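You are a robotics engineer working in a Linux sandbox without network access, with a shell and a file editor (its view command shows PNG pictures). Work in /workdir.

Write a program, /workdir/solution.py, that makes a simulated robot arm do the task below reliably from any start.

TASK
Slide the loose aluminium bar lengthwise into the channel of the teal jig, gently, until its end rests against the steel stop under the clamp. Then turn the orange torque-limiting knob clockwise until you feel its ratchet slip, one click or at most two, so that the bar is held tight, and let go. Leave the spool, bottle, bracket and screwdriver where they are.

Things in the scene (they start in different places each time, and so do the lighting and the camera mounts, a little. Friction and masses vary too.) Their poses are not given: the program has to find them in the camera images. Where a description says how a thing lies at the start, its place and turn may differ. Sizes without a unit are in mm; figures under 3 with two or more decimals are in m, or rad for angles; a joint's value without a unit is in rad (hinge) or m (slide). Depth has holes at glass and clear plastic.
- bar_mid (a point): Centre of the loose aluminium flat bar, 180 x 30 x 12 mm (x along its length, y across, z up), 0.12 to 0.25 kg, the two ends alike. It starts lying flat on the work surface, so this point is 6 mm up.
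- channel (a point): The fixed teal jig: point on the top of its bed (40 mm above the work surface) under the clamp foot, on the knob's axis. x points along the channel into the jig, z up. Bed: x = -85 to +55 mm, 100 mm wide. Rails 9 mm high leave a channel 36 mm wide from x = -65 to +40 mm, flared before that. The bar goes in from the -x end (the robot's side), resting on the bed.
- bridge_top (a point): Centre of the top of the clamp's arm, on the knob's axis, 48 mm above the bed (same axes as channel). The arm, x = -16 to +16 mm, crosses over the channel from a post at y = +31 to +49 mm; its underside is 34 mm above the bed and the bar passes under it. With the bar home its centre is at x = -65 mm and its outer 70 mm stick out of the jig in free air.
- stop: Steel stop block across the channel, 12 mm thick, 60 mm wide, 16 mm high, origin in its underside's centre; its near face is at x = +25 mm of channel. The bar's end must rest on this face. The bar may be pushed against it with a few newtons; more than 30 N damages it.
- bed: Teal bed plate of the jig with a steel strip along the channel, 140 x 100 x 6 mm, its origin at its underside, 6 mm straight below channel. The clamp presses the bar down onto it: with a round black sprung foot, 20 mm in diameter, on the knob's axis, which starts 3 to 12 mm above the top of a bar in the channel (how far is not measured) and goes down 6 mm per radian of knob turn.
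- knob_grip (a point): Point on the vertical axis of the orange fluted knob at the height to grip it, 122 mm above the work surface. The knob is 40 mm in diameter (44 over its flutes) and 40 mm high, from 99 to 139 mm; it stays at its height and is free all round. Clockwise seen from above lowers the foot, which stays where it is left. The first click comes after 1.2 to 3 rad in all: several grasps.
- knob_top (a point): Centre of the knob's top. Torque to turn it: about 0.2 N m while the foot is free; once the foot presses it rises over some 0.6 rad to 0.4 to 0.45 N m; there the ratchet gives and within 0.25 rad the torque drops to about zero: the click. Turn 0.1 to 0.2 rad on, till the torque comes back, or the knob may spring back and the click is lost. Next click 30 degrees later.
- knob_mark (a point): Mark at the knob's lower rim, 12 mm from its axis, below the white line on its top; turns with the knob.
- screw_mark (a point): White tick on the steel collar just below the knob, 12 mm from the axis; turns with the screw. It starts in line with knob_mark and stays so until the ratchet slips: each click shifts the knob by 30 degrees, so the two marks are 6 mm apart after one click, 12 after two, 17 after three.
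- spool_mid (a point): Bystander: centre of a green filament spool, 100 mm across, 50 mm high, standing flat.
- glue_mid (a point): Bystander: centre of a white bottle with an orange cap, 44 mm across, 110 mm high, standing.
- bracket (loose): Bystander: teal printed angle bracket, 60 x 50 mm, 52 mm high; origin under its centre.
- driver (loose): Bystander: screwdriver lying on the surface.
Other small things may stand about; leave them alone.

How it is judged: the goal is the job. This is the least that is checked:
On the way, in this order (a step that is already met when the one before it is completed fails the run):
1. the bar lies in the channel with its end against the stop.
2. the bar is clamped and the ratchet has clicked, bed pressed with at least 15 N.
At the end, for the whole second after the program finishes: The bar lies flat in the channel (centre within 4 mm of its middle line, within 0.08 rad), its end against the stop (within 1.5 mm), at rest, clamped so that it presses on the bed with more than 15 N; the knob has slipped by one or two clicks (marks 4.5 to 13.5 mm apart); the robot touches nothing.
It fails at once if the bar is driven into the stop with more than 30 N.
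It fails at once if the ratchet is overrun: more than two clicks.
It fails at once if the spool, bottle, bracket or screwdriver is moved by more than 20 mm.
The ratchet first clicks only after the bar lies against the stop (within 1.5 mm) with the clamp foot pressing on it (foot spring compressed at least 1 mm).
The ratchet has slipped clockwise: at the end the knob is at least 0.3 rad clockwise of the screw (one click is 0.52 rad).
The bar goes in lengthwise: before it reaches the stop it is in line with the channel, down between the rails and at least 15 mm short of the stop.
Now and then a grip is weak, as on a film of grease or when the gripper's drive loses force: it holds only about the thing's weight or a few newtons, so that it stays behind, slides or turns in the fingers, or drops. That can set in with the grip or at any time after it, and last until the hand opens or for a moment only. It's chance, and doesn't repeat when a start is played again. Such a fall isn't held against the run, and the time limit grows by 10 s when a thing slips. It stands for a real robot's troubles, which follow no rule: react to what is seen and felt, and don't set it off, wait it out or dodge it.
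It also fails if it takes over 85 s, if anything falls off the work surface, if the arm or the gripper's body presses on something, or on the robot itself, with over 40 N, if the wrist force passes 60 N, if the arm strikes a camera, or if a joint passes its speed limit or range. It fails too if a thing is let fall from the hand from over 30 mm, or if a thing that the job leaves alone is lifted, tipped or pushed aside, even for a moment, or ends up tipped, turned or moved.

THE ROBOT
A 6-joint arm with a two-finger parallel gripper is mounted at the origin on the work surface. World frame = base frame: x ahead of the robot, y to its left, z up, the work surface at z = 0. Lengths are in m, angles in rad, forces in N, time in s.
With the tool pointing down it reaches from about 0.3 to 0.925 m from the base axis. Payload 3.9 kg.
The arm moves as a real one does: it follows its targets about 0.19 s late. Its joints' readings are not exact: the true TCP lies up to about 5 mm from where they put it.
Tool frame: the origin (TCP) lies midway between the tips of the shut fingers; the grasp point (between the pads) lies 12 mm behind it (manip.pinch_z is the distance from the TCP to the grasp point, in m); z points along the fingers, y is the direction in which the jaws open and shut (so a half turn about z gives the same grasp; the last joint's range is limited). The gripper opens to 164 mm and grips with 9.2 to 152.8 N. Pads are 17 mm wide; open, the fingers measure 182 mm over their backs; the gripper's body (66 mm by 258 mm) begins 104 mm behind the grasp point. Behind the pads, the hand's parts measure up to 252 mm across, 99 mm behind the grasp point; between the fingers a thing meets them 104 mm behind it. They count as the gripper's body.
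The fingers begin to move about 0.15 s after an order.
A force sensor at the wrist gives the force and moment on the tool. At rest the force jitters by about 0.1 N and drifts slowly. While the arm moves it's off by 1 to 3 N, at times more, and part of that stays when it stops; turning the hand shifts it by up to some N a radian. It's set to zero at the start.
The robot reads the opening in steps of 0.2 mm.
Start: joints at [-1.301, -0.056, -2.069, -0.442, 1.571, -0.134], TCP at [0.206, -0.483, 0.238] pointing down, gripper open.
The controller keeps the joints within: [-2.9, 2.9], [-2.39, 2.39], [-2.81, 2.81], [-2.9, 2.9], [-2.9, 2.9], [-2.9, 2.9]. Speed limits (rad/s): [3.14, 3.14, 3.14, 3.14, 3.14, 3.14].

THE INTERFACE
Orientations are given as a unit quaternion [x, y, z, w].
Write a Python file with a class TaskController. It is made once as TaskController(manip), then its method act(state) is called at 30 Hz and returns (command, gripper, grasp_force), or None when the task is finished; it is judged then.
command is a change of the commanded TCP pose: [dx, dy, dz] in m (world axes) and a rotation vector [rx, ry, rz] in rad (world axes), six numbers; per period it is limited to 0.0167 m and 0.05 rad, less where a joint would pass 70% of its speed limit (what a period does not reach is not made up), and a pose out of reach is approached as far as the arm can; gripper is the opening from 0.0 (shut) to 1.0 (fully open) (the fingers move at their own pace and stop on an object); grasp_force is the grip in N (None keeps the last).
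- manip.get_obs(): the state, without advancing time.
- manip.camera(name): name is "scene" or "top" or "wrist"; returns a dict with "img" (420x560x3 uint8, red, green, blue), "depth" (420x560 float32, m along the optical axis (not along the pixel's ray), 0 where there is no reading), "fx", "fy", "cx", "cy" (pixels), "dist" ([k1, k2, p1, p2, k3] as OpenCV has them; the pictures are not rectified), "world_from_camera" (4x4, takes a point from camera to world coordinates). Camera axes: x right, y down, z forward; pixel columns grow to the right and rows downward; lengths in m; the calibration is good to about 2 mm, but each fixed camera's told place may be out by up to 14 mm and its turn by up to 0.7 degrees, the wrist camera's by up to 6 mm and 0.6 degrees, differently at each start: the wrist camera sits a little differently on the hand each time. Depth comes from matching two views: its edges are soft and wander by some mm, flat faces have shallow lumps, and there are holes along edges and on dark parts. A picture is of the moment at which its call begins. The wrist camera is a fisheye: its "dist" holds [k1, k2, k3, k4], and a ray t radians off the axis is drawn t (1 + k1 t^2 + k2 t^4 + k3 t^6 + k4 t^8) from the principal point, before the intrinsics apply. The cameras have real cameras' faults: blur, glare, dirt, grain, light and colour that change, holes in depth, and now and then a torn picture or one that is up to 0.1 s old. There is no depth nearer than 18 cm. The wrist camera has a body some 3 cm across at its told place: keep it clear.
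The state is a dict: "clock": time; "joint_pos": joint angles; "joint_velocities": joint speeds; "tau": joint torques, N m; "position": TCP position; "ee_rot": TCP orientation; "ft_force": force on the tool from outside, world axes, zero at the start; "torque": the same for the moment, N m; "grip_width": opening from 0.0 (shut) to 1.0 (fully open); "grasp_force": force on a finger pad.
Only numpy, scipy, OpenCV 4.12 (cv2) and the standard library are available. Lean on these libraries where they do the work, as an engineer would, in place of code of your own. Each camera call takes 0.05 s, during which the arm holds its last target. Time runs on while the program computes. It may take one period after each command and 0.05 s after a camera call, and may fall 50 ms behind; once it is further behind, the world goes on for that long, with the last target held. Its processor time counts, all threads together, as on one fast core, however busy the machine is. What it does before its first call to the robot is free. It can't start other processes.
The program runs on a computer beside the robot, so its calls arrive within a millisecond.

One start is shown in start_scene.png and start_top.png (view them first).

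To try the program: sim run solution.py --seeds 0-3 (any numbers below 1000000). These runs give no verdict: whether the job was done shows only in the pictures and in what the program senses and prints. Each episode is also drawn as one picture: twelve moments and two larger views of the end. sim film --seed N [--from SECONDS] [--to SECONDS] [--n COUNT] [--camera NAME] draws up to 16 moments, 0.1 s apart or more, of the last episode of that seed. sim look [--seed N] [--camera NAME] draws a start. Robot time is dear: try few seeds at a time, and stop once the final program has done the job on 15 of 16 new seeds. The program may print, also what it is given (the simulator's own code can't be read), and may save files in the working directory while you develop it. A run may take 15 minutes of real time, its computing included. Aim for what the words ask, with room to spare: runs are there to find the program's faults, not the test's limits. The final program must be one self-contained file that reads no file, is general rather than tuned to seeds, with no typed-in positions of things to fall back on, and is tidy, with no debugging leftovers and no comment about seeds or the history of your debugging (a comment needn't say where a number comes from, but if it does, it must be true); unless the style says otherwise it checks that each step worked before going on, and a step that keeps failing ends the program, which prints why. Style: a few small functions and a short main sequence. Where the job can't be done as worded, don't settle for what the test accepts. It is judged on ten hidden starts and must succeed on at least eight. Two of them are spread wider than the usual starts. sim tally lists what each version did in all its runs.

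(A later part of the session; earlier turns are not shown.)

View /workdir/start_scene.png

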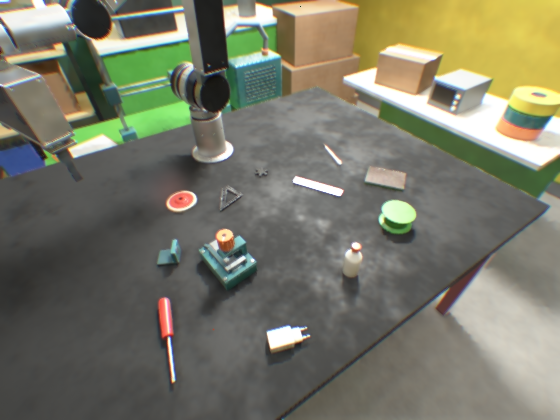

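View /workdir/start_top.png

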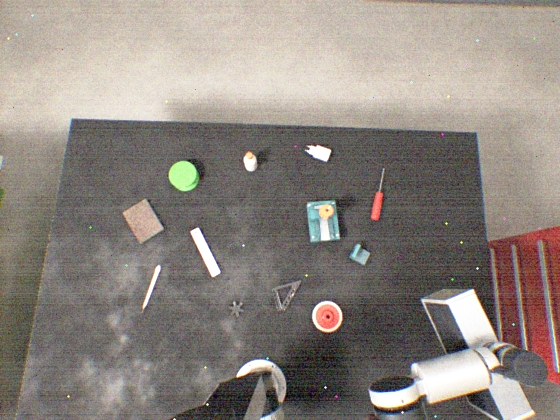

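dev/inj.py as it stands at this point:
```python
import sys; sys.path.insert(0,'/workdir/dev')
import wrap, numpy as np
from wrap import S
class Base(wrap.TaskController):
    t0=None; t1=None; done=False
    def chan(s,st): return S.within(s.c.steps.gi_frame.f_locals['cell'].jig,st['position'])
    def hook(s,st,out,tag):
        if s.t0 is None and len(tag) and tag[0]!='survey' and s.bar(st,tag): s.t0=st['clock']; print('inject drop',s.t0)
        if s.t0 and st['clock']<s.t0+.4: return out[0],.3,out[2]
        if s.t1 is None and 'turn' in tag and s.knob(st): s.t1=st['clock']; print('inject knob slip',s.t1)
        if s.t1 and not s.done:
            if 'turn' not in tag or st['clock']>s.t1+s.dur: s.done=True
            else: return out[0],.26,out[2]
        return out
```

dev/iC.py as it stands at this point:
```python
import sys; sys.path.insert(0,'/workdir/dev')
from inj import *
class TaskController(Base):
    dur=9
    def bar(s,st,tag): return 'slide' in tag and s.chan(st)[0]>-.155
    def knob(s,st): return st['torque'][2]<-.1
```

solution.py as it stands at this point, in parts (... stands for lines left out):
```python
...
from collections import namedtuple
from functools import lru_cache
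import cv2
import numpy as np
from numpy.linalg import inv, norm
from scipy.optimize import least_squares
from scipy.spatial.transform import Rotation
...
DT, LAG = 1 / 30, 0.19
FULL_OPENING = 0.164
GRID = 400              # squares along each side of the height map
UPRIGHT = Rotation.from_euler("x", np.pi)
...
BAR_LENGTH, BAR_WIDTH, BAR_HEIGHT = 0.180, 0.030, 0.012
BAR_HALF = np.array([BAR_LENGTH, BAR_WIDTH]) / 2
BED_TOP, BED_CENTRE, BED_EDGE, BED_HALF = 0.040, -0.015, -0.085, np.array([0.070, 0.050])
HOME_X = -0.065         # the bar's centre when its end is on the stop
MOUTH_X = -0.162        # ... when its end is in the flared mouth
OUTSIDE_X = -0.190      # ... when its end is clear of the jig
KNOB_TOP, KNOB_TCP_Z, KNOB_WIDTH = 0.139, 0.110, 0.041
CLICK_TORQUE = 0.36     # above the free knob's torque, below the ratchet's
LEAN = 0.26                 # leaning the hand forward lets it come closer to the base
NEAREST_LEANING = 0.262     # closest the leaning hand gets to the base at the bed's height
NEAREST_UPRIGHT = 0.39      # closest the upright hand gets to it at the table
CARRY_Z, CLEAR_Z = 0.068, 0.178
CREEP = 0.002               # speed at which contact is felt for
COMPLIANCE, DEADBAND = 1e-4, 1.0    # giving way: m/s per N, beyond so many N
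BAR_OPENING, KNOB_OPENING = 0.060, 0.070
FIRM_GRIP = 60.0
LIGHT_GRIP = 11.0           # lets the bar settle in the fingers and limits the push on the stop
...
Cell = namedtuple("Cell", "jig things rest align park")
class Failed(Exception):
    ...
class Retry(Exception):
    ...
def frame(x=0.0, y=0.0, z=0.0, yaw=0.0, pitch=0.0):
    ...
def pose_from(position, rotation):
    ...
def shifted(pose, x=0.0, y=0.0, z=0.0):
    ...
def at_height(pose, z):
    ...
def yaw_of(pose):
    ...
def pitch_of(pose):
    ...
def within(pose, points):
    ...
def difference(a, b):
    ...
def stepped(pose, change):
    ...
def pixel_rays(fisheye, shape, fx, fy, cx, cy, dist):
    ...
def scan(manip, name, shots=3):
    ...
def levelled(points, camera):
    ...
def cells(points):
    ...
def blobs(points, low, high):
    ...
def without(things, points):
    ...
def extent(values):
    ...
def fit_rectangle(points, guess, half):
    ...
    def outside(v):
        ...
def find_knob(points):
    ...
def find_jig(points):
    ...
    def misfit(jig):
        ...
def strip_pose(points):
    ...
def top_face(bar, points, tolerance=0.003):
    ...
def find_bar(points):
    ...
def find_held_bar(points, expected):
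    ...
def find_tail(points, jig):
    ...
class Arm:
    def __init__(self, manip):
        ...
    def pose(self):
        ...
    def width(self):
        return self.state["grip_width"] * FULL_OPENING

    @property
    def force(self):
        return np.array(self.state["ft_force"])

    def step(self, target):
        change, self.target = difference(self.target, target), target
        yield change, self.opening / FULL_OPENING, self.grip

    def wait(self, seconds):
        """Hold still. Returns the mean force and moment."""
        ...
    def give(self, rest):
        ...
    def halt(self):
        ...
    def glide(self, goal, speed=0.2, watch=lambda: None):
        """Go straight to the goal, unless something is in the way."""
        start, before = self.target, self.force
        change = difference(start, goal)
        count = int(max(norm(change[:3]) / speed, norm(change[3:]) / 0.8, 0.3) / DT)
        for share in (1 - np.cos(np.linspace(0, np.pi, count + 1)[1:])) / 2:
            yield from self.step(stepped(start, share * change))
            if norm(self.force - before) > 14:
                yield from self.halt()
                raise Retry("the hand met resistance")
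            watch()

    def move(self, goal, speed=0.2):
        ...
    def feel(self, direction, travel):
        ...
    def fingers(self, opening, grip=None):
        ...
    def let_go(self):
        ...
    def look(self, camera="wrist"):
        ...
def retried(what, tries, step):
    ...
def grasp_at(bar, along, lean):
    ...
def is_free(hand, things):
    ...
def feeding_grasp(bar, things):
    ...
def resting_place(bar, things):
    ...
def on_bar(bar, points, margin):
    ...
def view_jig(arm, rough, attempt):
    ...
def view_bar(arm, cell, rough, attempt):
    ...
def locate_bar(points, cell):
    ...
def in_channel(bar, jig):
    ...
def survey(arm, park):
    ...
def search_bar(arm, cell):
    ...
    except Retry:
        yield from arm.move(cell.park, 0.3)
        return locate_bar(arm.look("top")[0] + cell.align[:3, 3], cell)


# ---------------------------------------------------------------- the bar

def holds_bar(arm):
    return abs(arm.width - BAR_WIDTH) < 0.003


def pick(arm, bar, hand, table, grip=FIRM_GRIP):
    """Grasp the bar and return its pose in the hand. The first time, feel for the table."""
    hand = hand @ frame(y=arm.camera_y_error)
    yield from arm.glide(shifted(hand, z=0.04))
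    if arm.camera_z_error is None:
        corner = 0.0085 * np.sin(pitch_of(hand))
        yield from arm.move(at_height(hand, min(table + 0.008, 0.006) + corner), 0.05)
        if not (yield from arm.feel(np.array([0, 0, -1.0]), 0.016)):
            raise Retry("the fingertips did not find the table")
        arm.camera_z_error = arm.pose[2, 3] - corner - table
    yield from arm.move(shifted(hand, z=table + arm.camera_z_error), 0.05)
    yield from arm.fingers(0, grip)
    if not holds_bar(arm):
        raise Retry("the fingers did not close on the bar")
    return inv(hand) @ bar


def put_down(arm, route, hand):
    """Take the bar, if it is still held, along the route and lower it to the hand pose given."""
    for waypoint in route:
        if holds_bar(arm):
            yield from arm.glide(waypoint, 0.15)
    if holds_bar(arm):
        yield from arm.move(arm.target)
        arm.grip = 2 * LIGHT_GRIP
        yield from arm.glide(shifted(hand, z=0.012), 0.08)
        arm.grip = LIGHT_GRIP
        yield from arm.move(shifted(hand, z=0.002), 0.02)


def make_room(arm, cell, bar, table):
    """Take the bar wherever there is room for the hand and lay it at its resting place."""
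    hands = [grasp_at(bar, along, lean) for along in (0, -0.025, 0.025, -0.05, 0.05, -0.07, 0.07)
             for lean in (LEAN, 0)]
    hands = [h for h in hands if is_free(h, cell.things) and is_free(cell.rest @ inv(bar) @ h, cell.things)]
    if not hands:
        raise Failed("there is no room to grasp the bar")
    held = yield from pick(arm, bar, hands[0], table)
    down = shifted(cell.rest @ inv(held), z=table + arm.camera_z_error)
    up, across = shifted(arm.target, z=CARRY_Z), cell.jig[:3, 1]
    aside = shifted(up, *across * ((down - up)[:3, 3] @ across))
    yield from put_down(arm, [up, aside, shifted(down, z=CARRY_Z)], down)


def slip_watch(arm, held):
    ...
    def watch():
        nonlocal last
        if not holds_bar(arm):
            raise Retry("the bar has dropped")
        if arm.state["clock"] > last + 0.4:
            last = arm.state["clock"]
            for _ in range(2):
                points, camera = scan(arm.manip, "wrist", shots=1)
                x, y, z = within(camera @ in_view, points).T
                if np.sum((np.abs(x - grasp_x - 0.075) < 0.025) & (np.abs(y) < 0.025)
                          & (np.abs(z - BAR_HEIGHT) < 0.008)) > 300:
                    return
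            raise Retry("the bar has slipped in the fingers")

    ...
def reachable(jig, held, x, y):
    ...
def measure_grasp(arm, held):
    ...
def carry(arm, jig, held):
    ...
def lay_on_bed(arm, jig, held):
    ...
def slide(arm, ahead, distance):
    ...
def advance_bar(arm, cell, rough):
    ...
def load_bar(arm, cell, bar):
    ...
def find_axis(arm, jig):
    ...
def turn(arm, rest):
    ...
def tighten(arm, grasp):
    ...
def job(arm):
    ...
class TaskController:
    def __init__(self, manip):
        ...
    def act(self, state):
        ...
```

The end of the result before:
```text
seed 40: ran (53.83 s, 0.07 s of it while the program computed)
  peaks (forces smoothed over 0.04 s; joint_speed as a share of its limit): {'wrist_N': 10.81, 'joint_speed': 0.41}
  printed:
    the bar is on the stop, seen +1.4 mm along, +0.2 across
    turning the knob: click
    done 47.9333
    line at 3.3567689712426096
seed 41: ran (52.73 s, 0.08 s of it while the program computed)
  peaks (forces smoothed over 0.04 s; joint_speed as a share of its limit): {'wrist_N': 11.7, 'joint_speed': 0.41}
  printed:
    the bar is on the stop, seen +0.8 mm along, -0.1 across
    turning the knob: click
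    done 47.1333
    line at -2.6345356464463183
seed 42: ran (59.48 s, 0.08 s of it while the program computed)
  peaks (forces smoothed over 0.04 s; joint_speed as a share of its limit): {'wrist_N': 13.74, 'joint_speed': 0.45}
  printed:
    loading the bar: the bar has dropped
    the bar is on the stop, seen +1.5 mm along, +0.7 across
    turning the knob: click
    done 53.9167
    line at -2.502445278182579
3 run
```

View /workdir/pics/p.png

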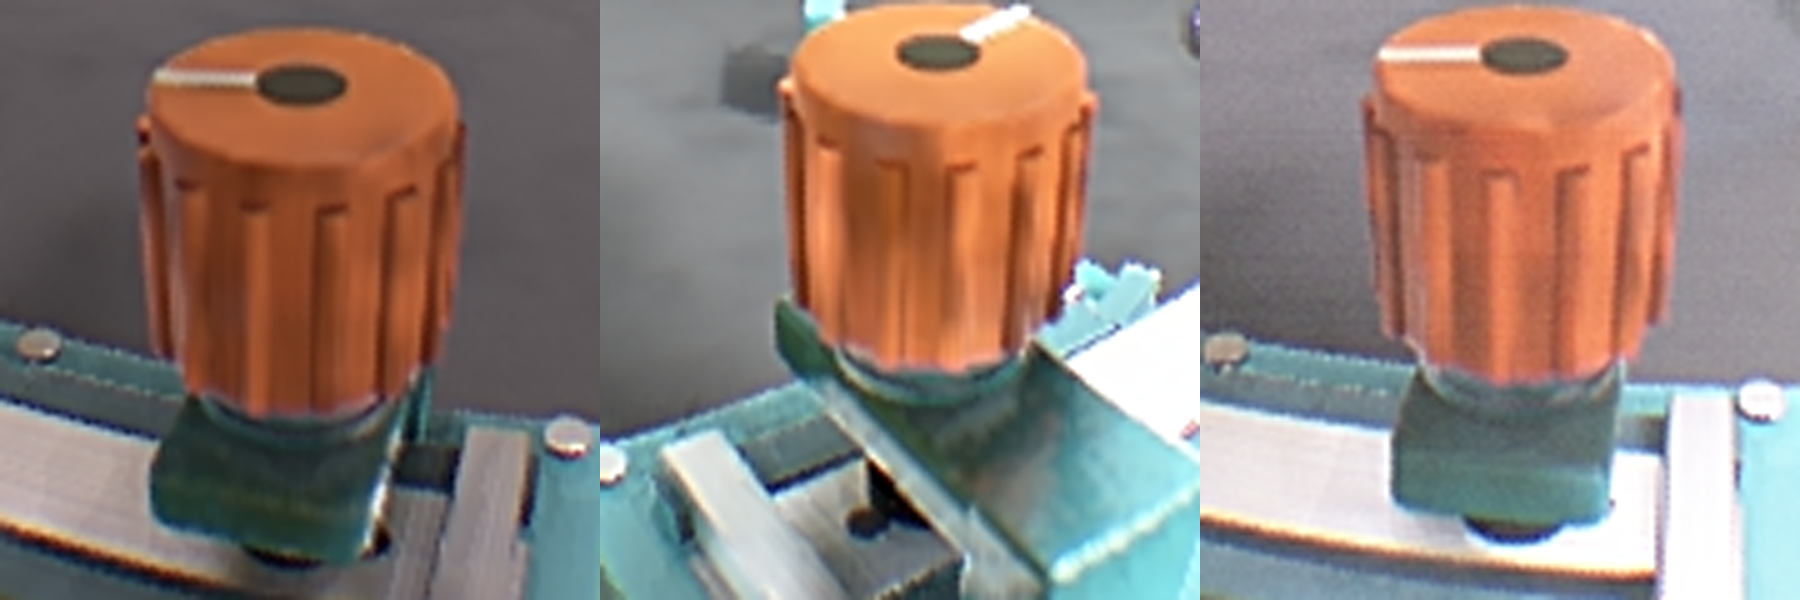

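```bash
cd /workdir; cat > dev/line.py <<'E'
import sys,time; sys.path.insert(0,'/workdir')
from solution import *
import solution as S
t0=S.tighten; turn0=S.turn
def px(c,P):
    p=within(c['world_from_camera'],P);K=np.array([[c['fx'],0,c['cx']],[0,c['fy'],c['cy']],[0,0,1]])
    return cv2.fisheye.distortPoints((p[:,:2]/p[:,2:])[None].copy(),K,np.array(c['dist']))[0]
def line(arm):
    c=arm.manip.camera('wrist');P,cam=scan(arm.manip,'wrist');L,_=levelled(P,cam);o=L-find_knob(L);ctr=P[(norm(o[:,:2],axis=1)<.03)&(abs(o[:,2])<.004)].mean(0)
    a=np.linspace(-np.pi,np.pi,360,endpoint=False);B=cv2.GaussianBlur(c['img'][...,2].astype(np.float32),(5,5),0);v=0
    for r in(.01,.012,.014):
        u=px(c,ctr+r*np.c_[np.cos(a),np.sin(a),0*a]).astype(np.float32);v=v+cv2.remap(B,u[:,:1].copy(),u[:,1:].copy(),1)[:,0]
    return a[np.argmax(v)]
rec=[]
def turn(arm,rest):
    g=turn0(arm,rest);y0=yaw_of(arm.pose)
    try:
        while True:
            yield next(g); rec.append(((y0-yaw_of(arm.pose)+.1)%(2*np.pi)-.1,arm.state['torque'][2]-rest[5]))
    except StopIteration as e: return e.value
def tighten(arm,grasp):
    a=line(arm); yield from t0(arm,grasp); end=(yaw_of(grasp)-yaw_of(arm.pose))%(2*np.pi)
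    yield from arm.move(arm.target@frame(-.03)); r=np.array(rec)
    print('crest %.2f trough %.2f hand end %.2f knob net %.2f'%(r[r[:,1].argmax(),0],r[r[:,1].argmin(),0],end,(a-line(arm))%(2*np.pi)))
S.tighten=tighten;S.turn=turn
E
sim run dev/line.py --seeds 43-45 | grep -v drawn
```

```text
seed 43: ran (41.27 s, 0.05 s of it while the program computed)
  peaks (forces smoothed over 0.04 s; joint_speed as a share of its limit): {'wrist_N': 12.04, 'joint_speed': 0.4}
  printed:
    the bar is on the stop, seen +0.7 mm along, +0.3 across
    turning the knob: click
    crest 1.21 trough 1.39 hand end 1.52 knob net 1.45
seed 44: ran (44.74 s, 0.06 s of it while the program computed)
  peaks (forces smoothed over 0.04 s; joint_speed as a share of its limit): {'wrist_N': 11.94, 'joint_speed': 0.4}
  printed:
    the bar is on the stop, seen +0.1 mm along, -0.4 across
    turning the knob: click
    crest 2.35 trough 2.58 hand end 2.71 knob net 2.69
seed 45: ran (48.54 s, 0.07 s of it while the program computed)
  peaks (forces smoothed over 0.04 s; joint_speed as a share of its limit): {'wrist_N': 10.95, 'joint_speed': 0.4}
  printed:
    loading the bar: the bar has dropped
    the bar is on the stop, seen +1.1 mm along, +0.6 across
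    turning the knob: click
    crest 1.63 trough 1.84 hand end 1.96 knob net 1.88
3 run
```

```bash
cd /workdir; sim film --seed 45 --from 9 --to 21 --n 16 --camera wrist; sim film --seed 42 --from 9 --to 33 --n 16 --camera wrist; python3 -c "
import cv2,glob,numpy as np
cv2.imwrite('pics/p.png',np.vstack([cv2.imread(glob.glob('pics/part_*_%d.png'%k)[0]) for k in (45,42)]))"
```

View /workdir/pics/p.png

```text
picture: /workdir/pics/part_2_45.png
picture: /workdir/pics/part_3_42.png
```

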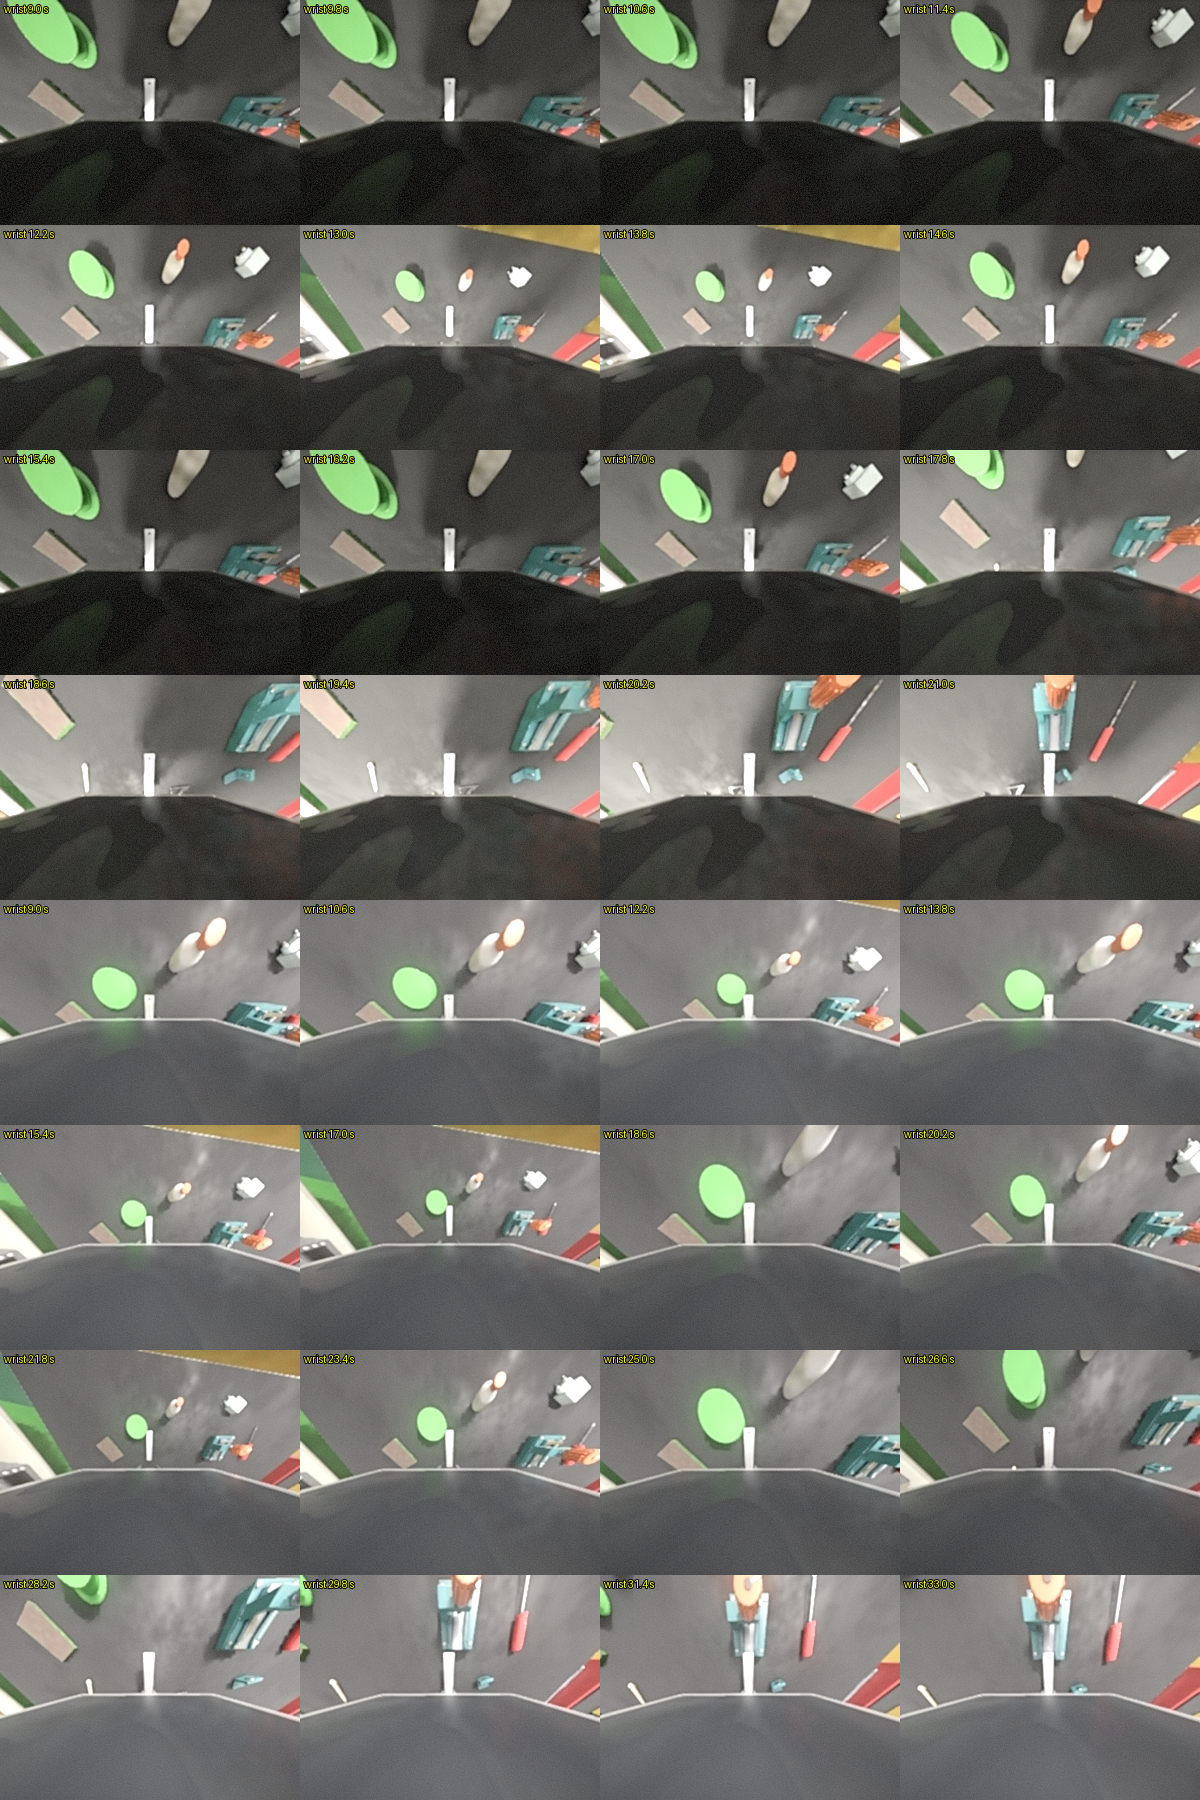

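```bash
cd /workdir; sim run solution.py --seeds 1000-1007; sim run solution.py --seeds 1008-1015
```

```text
seed 1000: ran (41.12 s, 0.07 s of it while the program computed)
  peaks (forces smoothed over 0.04 s; joint_speed as a share of its limit): {'wrist_N': 12.87, 'joint_speed': 0.41}
  printed:
    the bar is on the stop, seen +2.1 mm along, -0.4 across
    turning the knob: click
seed 1001: ran (52.04 s, 0.06 s of it while the program computed)
  peaks (forces smoothed over 0.04 s; joint_speed as a share of its limit): {'wrist_N': 13.75, 'joint_speed': 0.43}
  printed:
    loading the bar: the bar met something before the stop was due
    the bar is on the stop, seen +2.4 mm along, -0.2 across
    turning the knob: click
seed 1002: stopped at 17.59 s: the force at the wrist passed 60 N (17.59 s, 0.06 s of it while the program computed)
  peaks (forces smoothed over 0.04 s; joint_speed as a share of its limit): {'wrist_N': 60.33, 'joint_speed': 0.39}
  printed:
    loading the bar: the hand met resistance
seed 1003: ran (41.57 s, 0.07 s of it while the program computed)
  peaks (forces smoothed over 0.04 s; joint_speed as a share of its limit): {'wrist_N': 13.88, 'joint_speed': 0.4}
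  printed:
    the bar is on the stop, seen +1.7 mm along, +0.6 across
    turning the knob: click
seed 1004: ran (43.6 s)
  peaks (forces smoothed over 0.04 s; joint_speed as a share of its limit): {'wrist_N': 14.34, 'joint_speed': 0.41}
  printed:
    the bar is on the stop, seen +1.1 mm along, -0.1 across
    turning the knob: click
seed 1005: ran (42.32 s, 0.05 s of it while the program computed)
  peaks (forces smoothed over 0.04 s; joint_speed as a share of its limit): {'wrist_N': 13.16, 'joint_speed': 0.4}
  printed:
    the bar is on the stop, seen +2.0 mm along, +0.0 across
    turning the knob: click
seed 1006: ran (40.73 s, 0.07 s of it while the program computed)
  peaks (forces smoothed over 0.04 s; joint_speed as a share of its limit): {'wrist_N': 10.15, 'joint_speed': 0.41}
  printed:
    the bar is on the stop, seen +1.8 mm along, -0.3 across
    turning the knob: click
seed 1007: ran (37.31 s, 0.06 s of it while the program computed)
  peaks (forces smoothed over 0.04 s; joint_speed as a share of its limit): {'wrist_N': 12.87, 'joint_speed': 0.4}
  printed:
    the bar is on the stop, seen +2.4 mm along, -0.3 across
    turning the knob: click
seed 1000 drawn, picture: /workdir/pics/film_82_1000.png
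seed 1001 drawn, picture: /workdir/pics/film_82_1001.png
seed 1002 drawn, picture: /workdir/pics/film_82_1002.png
seed 1003 drawn, picture: /workdir/pics/film_82_1003.png
seed 1004 drawn, picture: /workdir/pics/film_82_1004.png
seed 1005 drawn, picture: /workdir/pics/film_82_1005.png
seed 1006 drawn, picture: /workdir/pics/film_82_1006.png
seed 1007 drawn, picture: /workdir/pics/film_82_1007.png
8 run
seed 1008: ran (42.67 s, 0.05 s of it while the program computed)
  peaks (forces smoothed over 0.04 s; joint_speed as a share of its limit): {'wrist_N': 11.22, 'joint_speed': 0.4}
  printed:
    the bar is on the stop, seen +0.5 mm along, -0.6 across
    turning the knob: click
seed 1009: ran (38.83 s, 0.06 s of it while the program computed)
  peaks (forces smoothed over 0.04 s; joint_speed as a share of its limit): {'wrist_N': 11.18, 'joint_speed': 0.4}
  printed:
    the bar is on the stop, seen +0.7 mm along, -0.6 across
    turning the knob: click
seed 1010: ran (42.14 s, 0.06 s of it while the program computed)
  peaks (forces smoothed over 0.04 s; joint_speed as a share of its limit): {'wrist_N': 11.33, 'joint_speed': 0.4}
  printed:
    the bar is on the stop, seen -0.2 mm along, +0.6 across
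    turning the knob: click
seed 1011: ran (39.47 s, 0.05 s of it while the program computed)
  peaks (forces smoothed over 0.04 s; joint_speed as a share of its limit): {'wrist_N': 13.5, 'joint_speed': 0.41}
  printed:
    the bar is on the stop, seen +0.5 mm along, -0.5 across
    turning the knob: click
seed 1012: ran (38.42 s, 0.07 s of it while the program computed)
  peaks (forces smoothed over 0.04 s; joint_speed as a share of its limit): {'wrist_N': 10.74, 'joint_speed': 0.49}
  printed:
    the bar is on the stop, seen +1.3 mm along, -0.9 across
    turning the knob: click
seed 1013: ran (38.82 s)
  peaks (forces smoothed over 0.04 s; joint_speed as a share of its limit): {'wrist_N': 10.21, 'joint_speed': 0.4}
  printed:
    the bar is on the stop, seen +1.1 mm along, -1.1 across
    turning the knob: click
seed 1014: ran (38.13 s, 0.06 s of it while the program computed)
  peaks (forces smoothed over 0.04 s; joint_speed as a share of its limit): {'wrist_N': 12.55, 'joint_speed': 0.4}
  printed:
    the bar is on the stop, seen +1.7 mm along, -0.0 across
    turning the knob: click
seed 1015: ran (40.53 s, 0.05 s of it while the program computed)
  peaks (forces smoothed over 0.04 s; joint_speed as a share of its limit): {'wrist_N': 12.37, 'joint_speed': 0.4}
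  printed:
    the bar is on the stop, seen +0.6 mm along, +0.1 across
    turning the knob: click
seed 1008 drawn, picture: /workdir/pics/film_90_1008.png
seed 1009 drawn, picture: /workdir/pics/film_90_1009.png
seed 1010 drawn, picture: /workdir/pics/film_90_1010.png
seed 1011 drawn, picture: /workdir/pics/film_90_1011.png
seed 1012 drawn, picture: /workdir/pics/film_90_1012.png
seed 1013 drawn, picture: /workdir/pics/film_90_1013.png
seed 1014 drawn, picture: /workdir/pics/film_90_1014.png
seed 1015 drawn, picture: /workdir/pics/film_90_1015.png
8 run
```

```bash
cd /workdir; sim film --seed 1002 --from 13 --to 17.6 --n 16 --camera scene; sim film --seed 1002 --from 13 --to 17.6 --n 16 --camera wrist;  sim film --seed 1001 --from 13 --to 22 --n 16 --camera wrist; python3 -c "
import cv2,glob,numpy as np
cv2.imwrite('pics/p.png',np.vstack([cv2.imread(f) for f in sorted(glob.glob('pics/part_*_1002.png'))]))"
```

View /workdir/pics/p.png

View /workdir/pics/film_82_1002.png

```text
picture: /workdir/pics/part_4_1002.png
picture: /workdir/pics/part_5_1002.png
picture: /workdir/pics/part_6_1001.png
```

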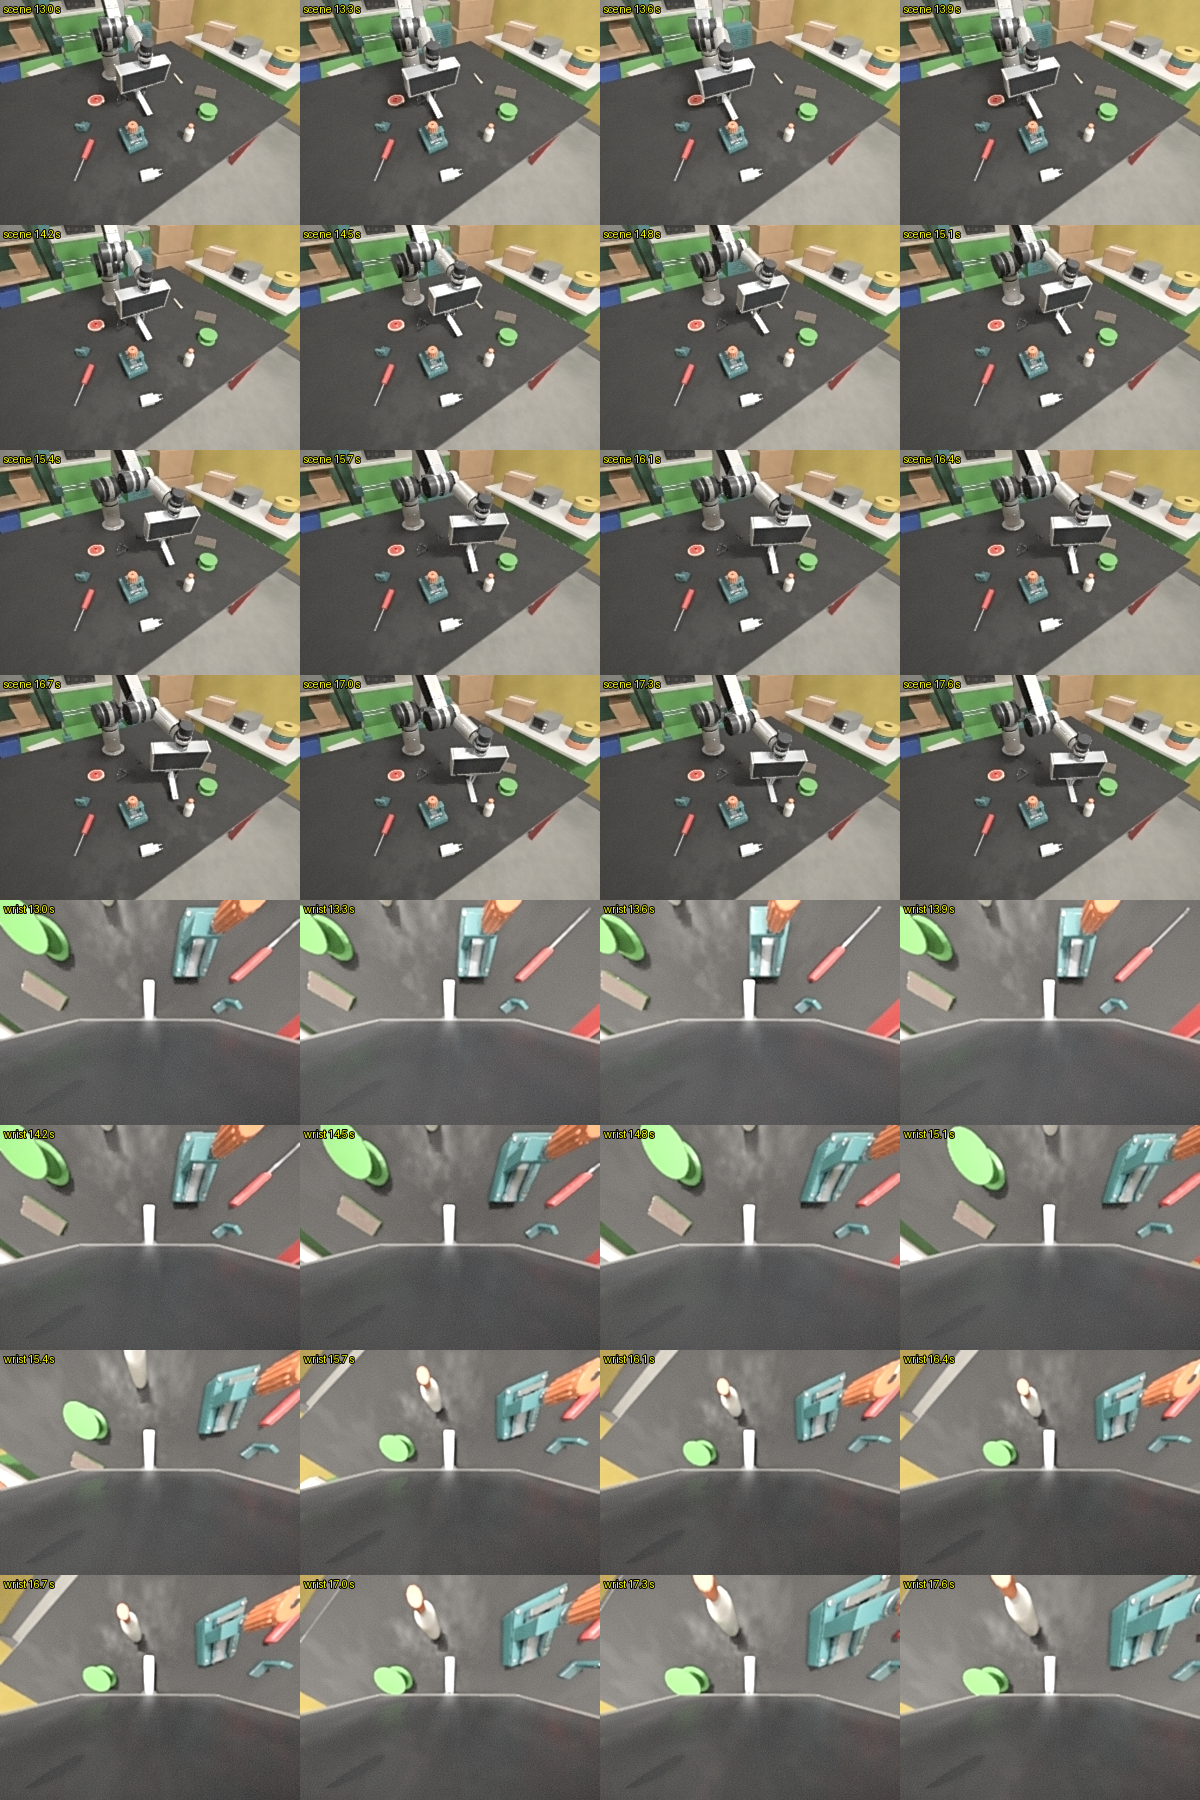

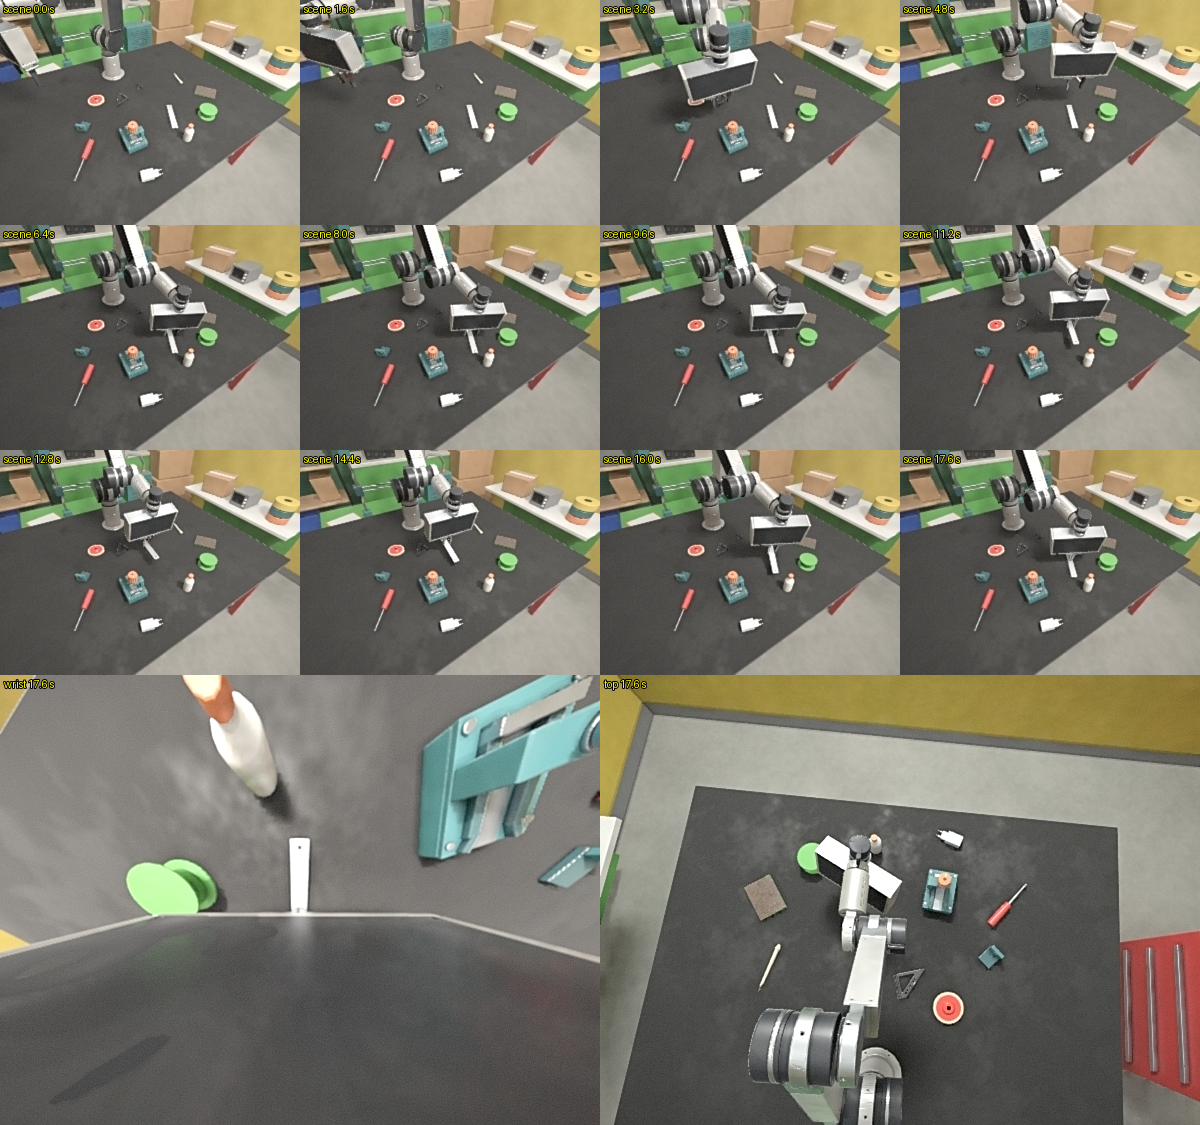

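```bash
cd /workdir; sim film --seed 1002 --from 12.4 --to 17.59 --n 4 --camera wrist; sim film --seed 1002 --from 16.7 --to 17.59 --n 4 --camera scene; python3 -c "
import cv2,glob,numpy as np
fs=sorted(glob.glob('pics/part_*_1002.png'));a,b=[cv2.imread(f) for f in fs[-2:]];print(a.shape,b.shape)
c=cv2.imread('pics/film_82_1002.png')[810:930,240:360]
def t(a,box):
    H,W=a.shape[:2];nx=2 if H>W*.6 else 4; ny=4//nx;h,w=H//ny,W//nx
    return np.hstack([cv2.resize(a[j*h+int(box[0]*h):j*h+int(box[1]*h),i*w+int(box[2]*w):i*w+int(box[3]*w)],(450,450),interpolation=cv2.INTER_CUBIC) for j in range(ny) for i in range(nx)])
cv2.imwrite('pics/p.png',np.vstack([t(a,(.3,.6,.39,.61)),t(b,(.36,.6,.49,.67)),cv2.copyMakeBorder(cv2.resize(c,(600,600),interpolation=cv2.INTER_CUBIC),0,0,0,1200,0)]))"
```

View /workdir/pics/p.png

```text
picture: /workdir/pics/part_7_1002.png
picture: /workdir/pics/part_8_1002.png
(900, 1200, 3) (900, 1200, 3)
```

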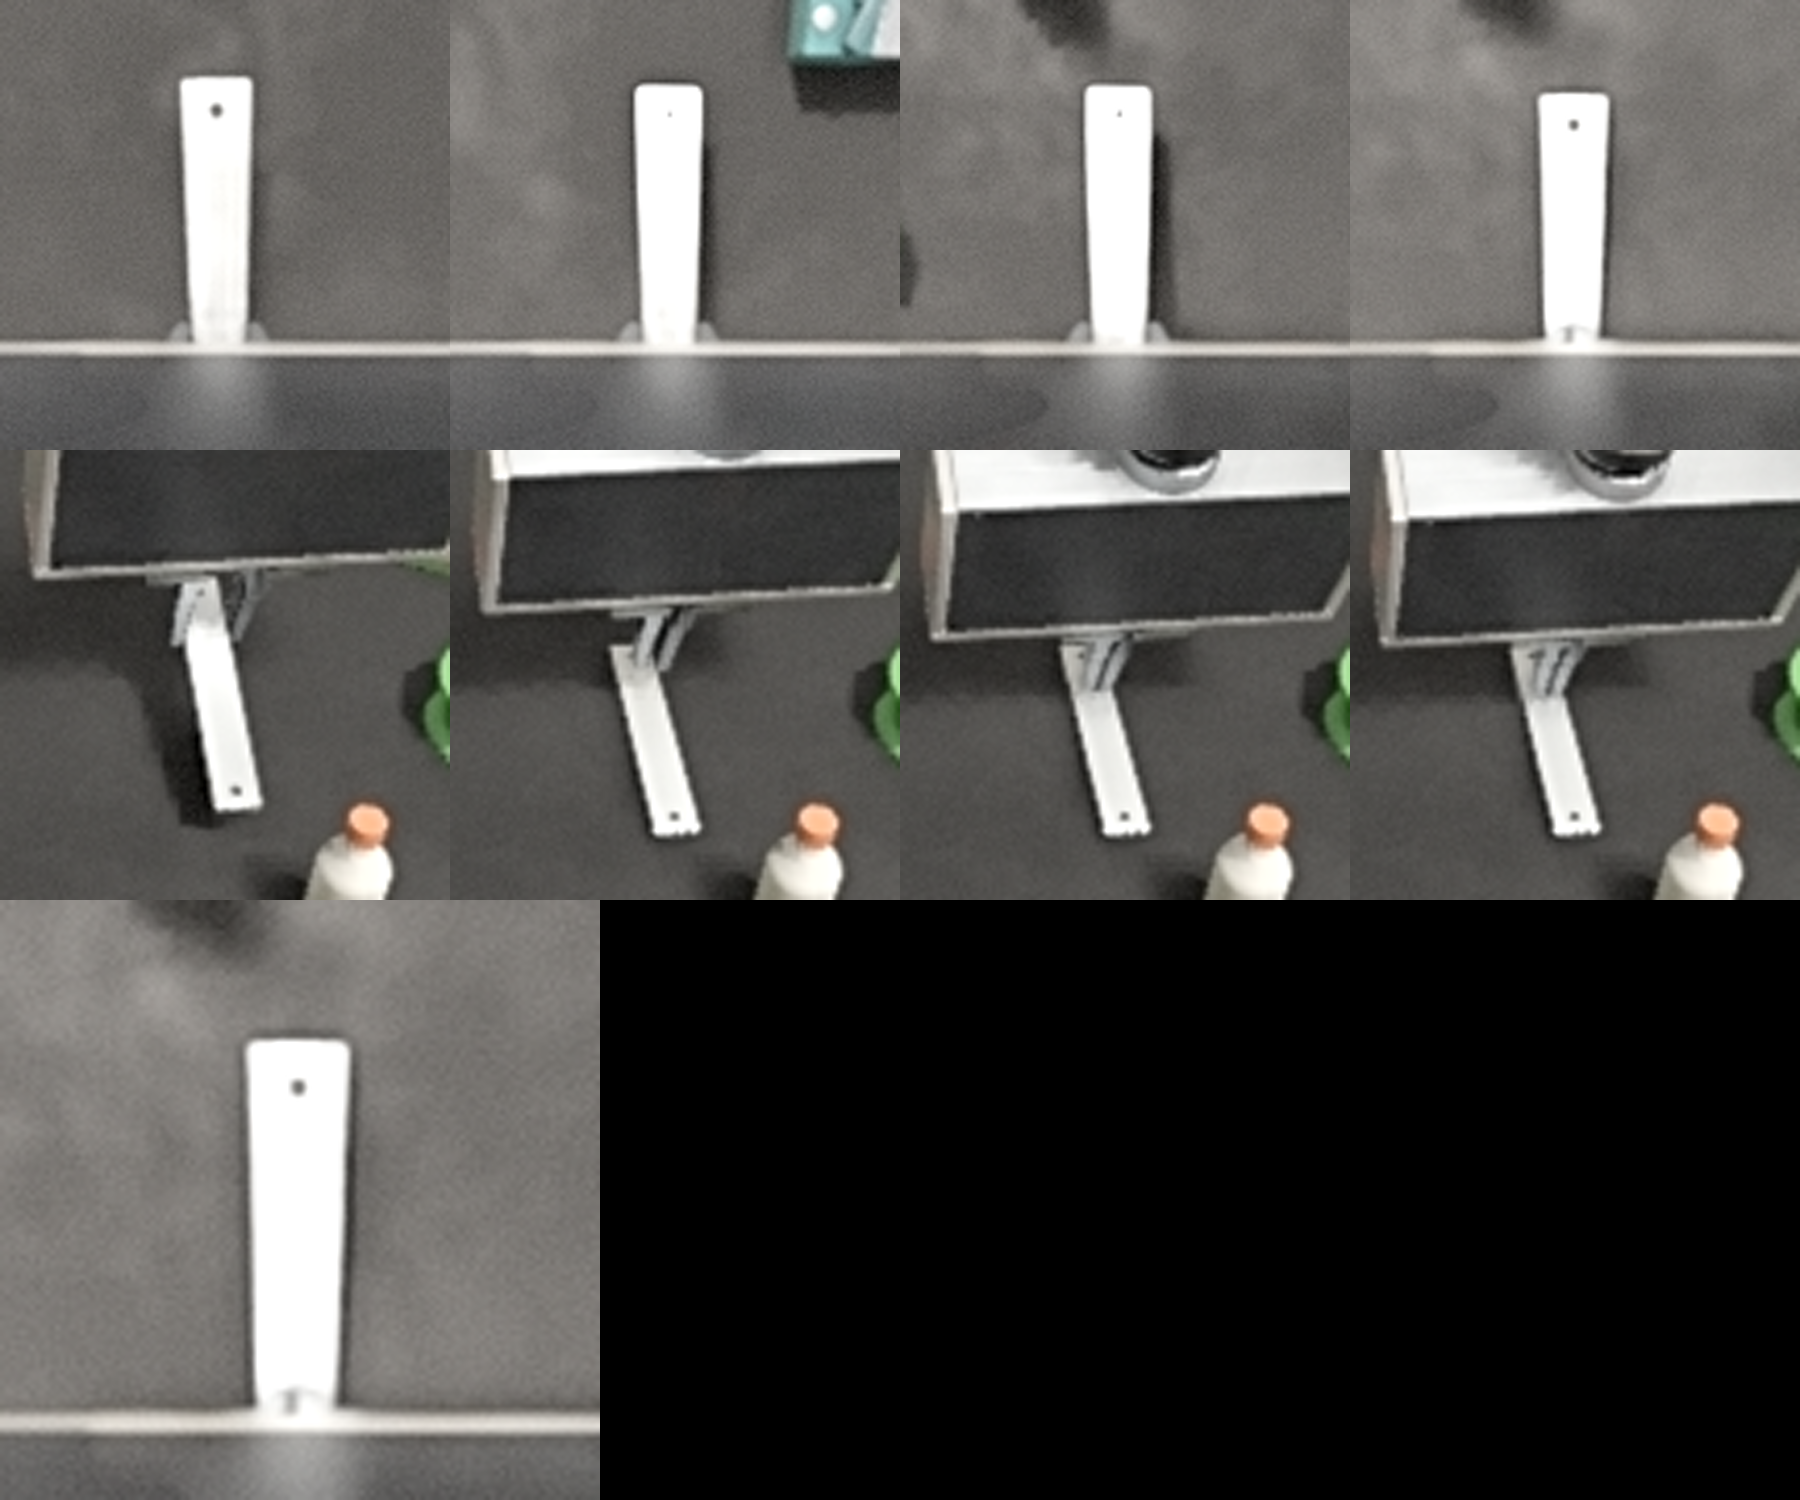

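```bash
cd /workdir; python3 - <<'E'
s=open('solution.py').read()
def rep(a,b):
    global s
    assert s.count(a)==1,a
    s=s.replace(a,b)
rep('''def holds_bar(arm):
    return abs(arm.width - BAR_WIDTH) < 0.003


''','')
rep('''    def step(self, target):''','''    @property
    def lost_bar(self):
        return self.opening == 0 and abs(self.width - BAR_WIDTH) > 0.003

    def step(self, target):''')
rep('''        """Go straight to the goal, unless something is in the way."""''','''        """Go straight to the goal, unless something is in the way or the bar drops."""''')
rep('''            if norm(self.force - before) > 14:
                yield from self.halt()
                raise Retry("the hand met resistance")
''','''            if self.lost_bar or norm(self.force - before) > 14:
                yield from self.halt()
                raise Retry("the bar has dropped" if self.lost_bar else "the hand met resistance")
''')
rep('''    if not holds_bar(arm):
        raise Retry("the fingers did not''','''    if arm.lost_bar:
        raise Retry("the fingers did not''')
a=s.index("def put_down");b=s.index("def make_room")
s=s[:a]+'''def put_down(arm, route, hand):
    """Take the bar along the route and lower it to the hand pose given."""
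    for waypoint in route:
        yield from arm.glide(waypoint, 0.15)
    yield from arm.move(arm.target)
    yield from arm.move(shifted(hand, z=0.018), 0.06)
    arm.grip = LIGHT_GRIP
    yield from arm.wait(0.15)
    yield from arm.move(shifted(hand, z=0.002), 0.015)


'''+s[b:]
rep('''        if not holds_bar(arm):
            raise Retry("the bar has dropped")
        if arm.state["clock"]''','''        if arm.state["clock"]''')
rep('''        if not holds_bar(arm):
            raise Retry("the bar has dropped")
        if (rest''','''        if arm.lost_bar:
            raise Retry("the bar has dropped")
        if (rest''')
assert 'holds_bar' not in s
open('solution.py','w').write(s)
E
cat > dev/iE.py <<'E'
import sys; sys.path.insert(0,'/workdir/dev')
from inj import *
sw=S.slip_watch; n=[0]
def slip_watch(arm,held):
    n[0]+=1; w=sw(arm,held); t=arm.state['clock']
    def f():
        if n[0]==1 and arm.state['clock']>t+2: raise S.Retry('forced put-down')
        w()
    return f
S.slip_watch=slip_watch
class TaskController(Base):
    def bar(s,st,tag): return DROP and 'put_down' in tag and st['position'][2]<.066
    def knob(s,st): return False
DROP=True
E
sed 's/DROP=True/DROP=False/' dev/iE.py > dev/iF.py
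sim run dev/iE.py --seeds 1002 & sim run dev/iF.py --seeds 1 & wait
```

View /workdir/pics/part_6_1001.png

```text
seed 1002: ran (51.11 s, 0.06 s of it while the program computed)
  peaks (forces smoothed over 0.04 s; joint_speed as a share of its limit): {'wrist_N': 12.36, 'joint_speed': 0.4}
  printed:
    /workdir/data/r_1799220269486.pkl
    inject drop 14.725
    15.0 loading the bar: the bar has dropped
    34.4 the bar is on the stop, seen +1.8 mm along, -0.3 across
    48.4 turning the knob: click
seed 1002 drawn, picture: /workdir/pics/film_92_1002.png
1 run
seed 1: ran (61.73 s, 0.06 s of it while the program computed)
  peaks (forces smoothed over 0.04 s; joint_speed as a share of its limit): {'wrist_N': 4.71, 'joint_speed': 0.65}
  printed:
    /workdir/data/r_1799220269484.pkl
    17.6 loading the bar: forced put-down
    47.5 the bar is on the stop, seen -0.7 mm along, -0.1 across
    59.0 turning the knob: click
seed 1 drawn, picture: /workdir/pics/film_91_1.png
1 run
```

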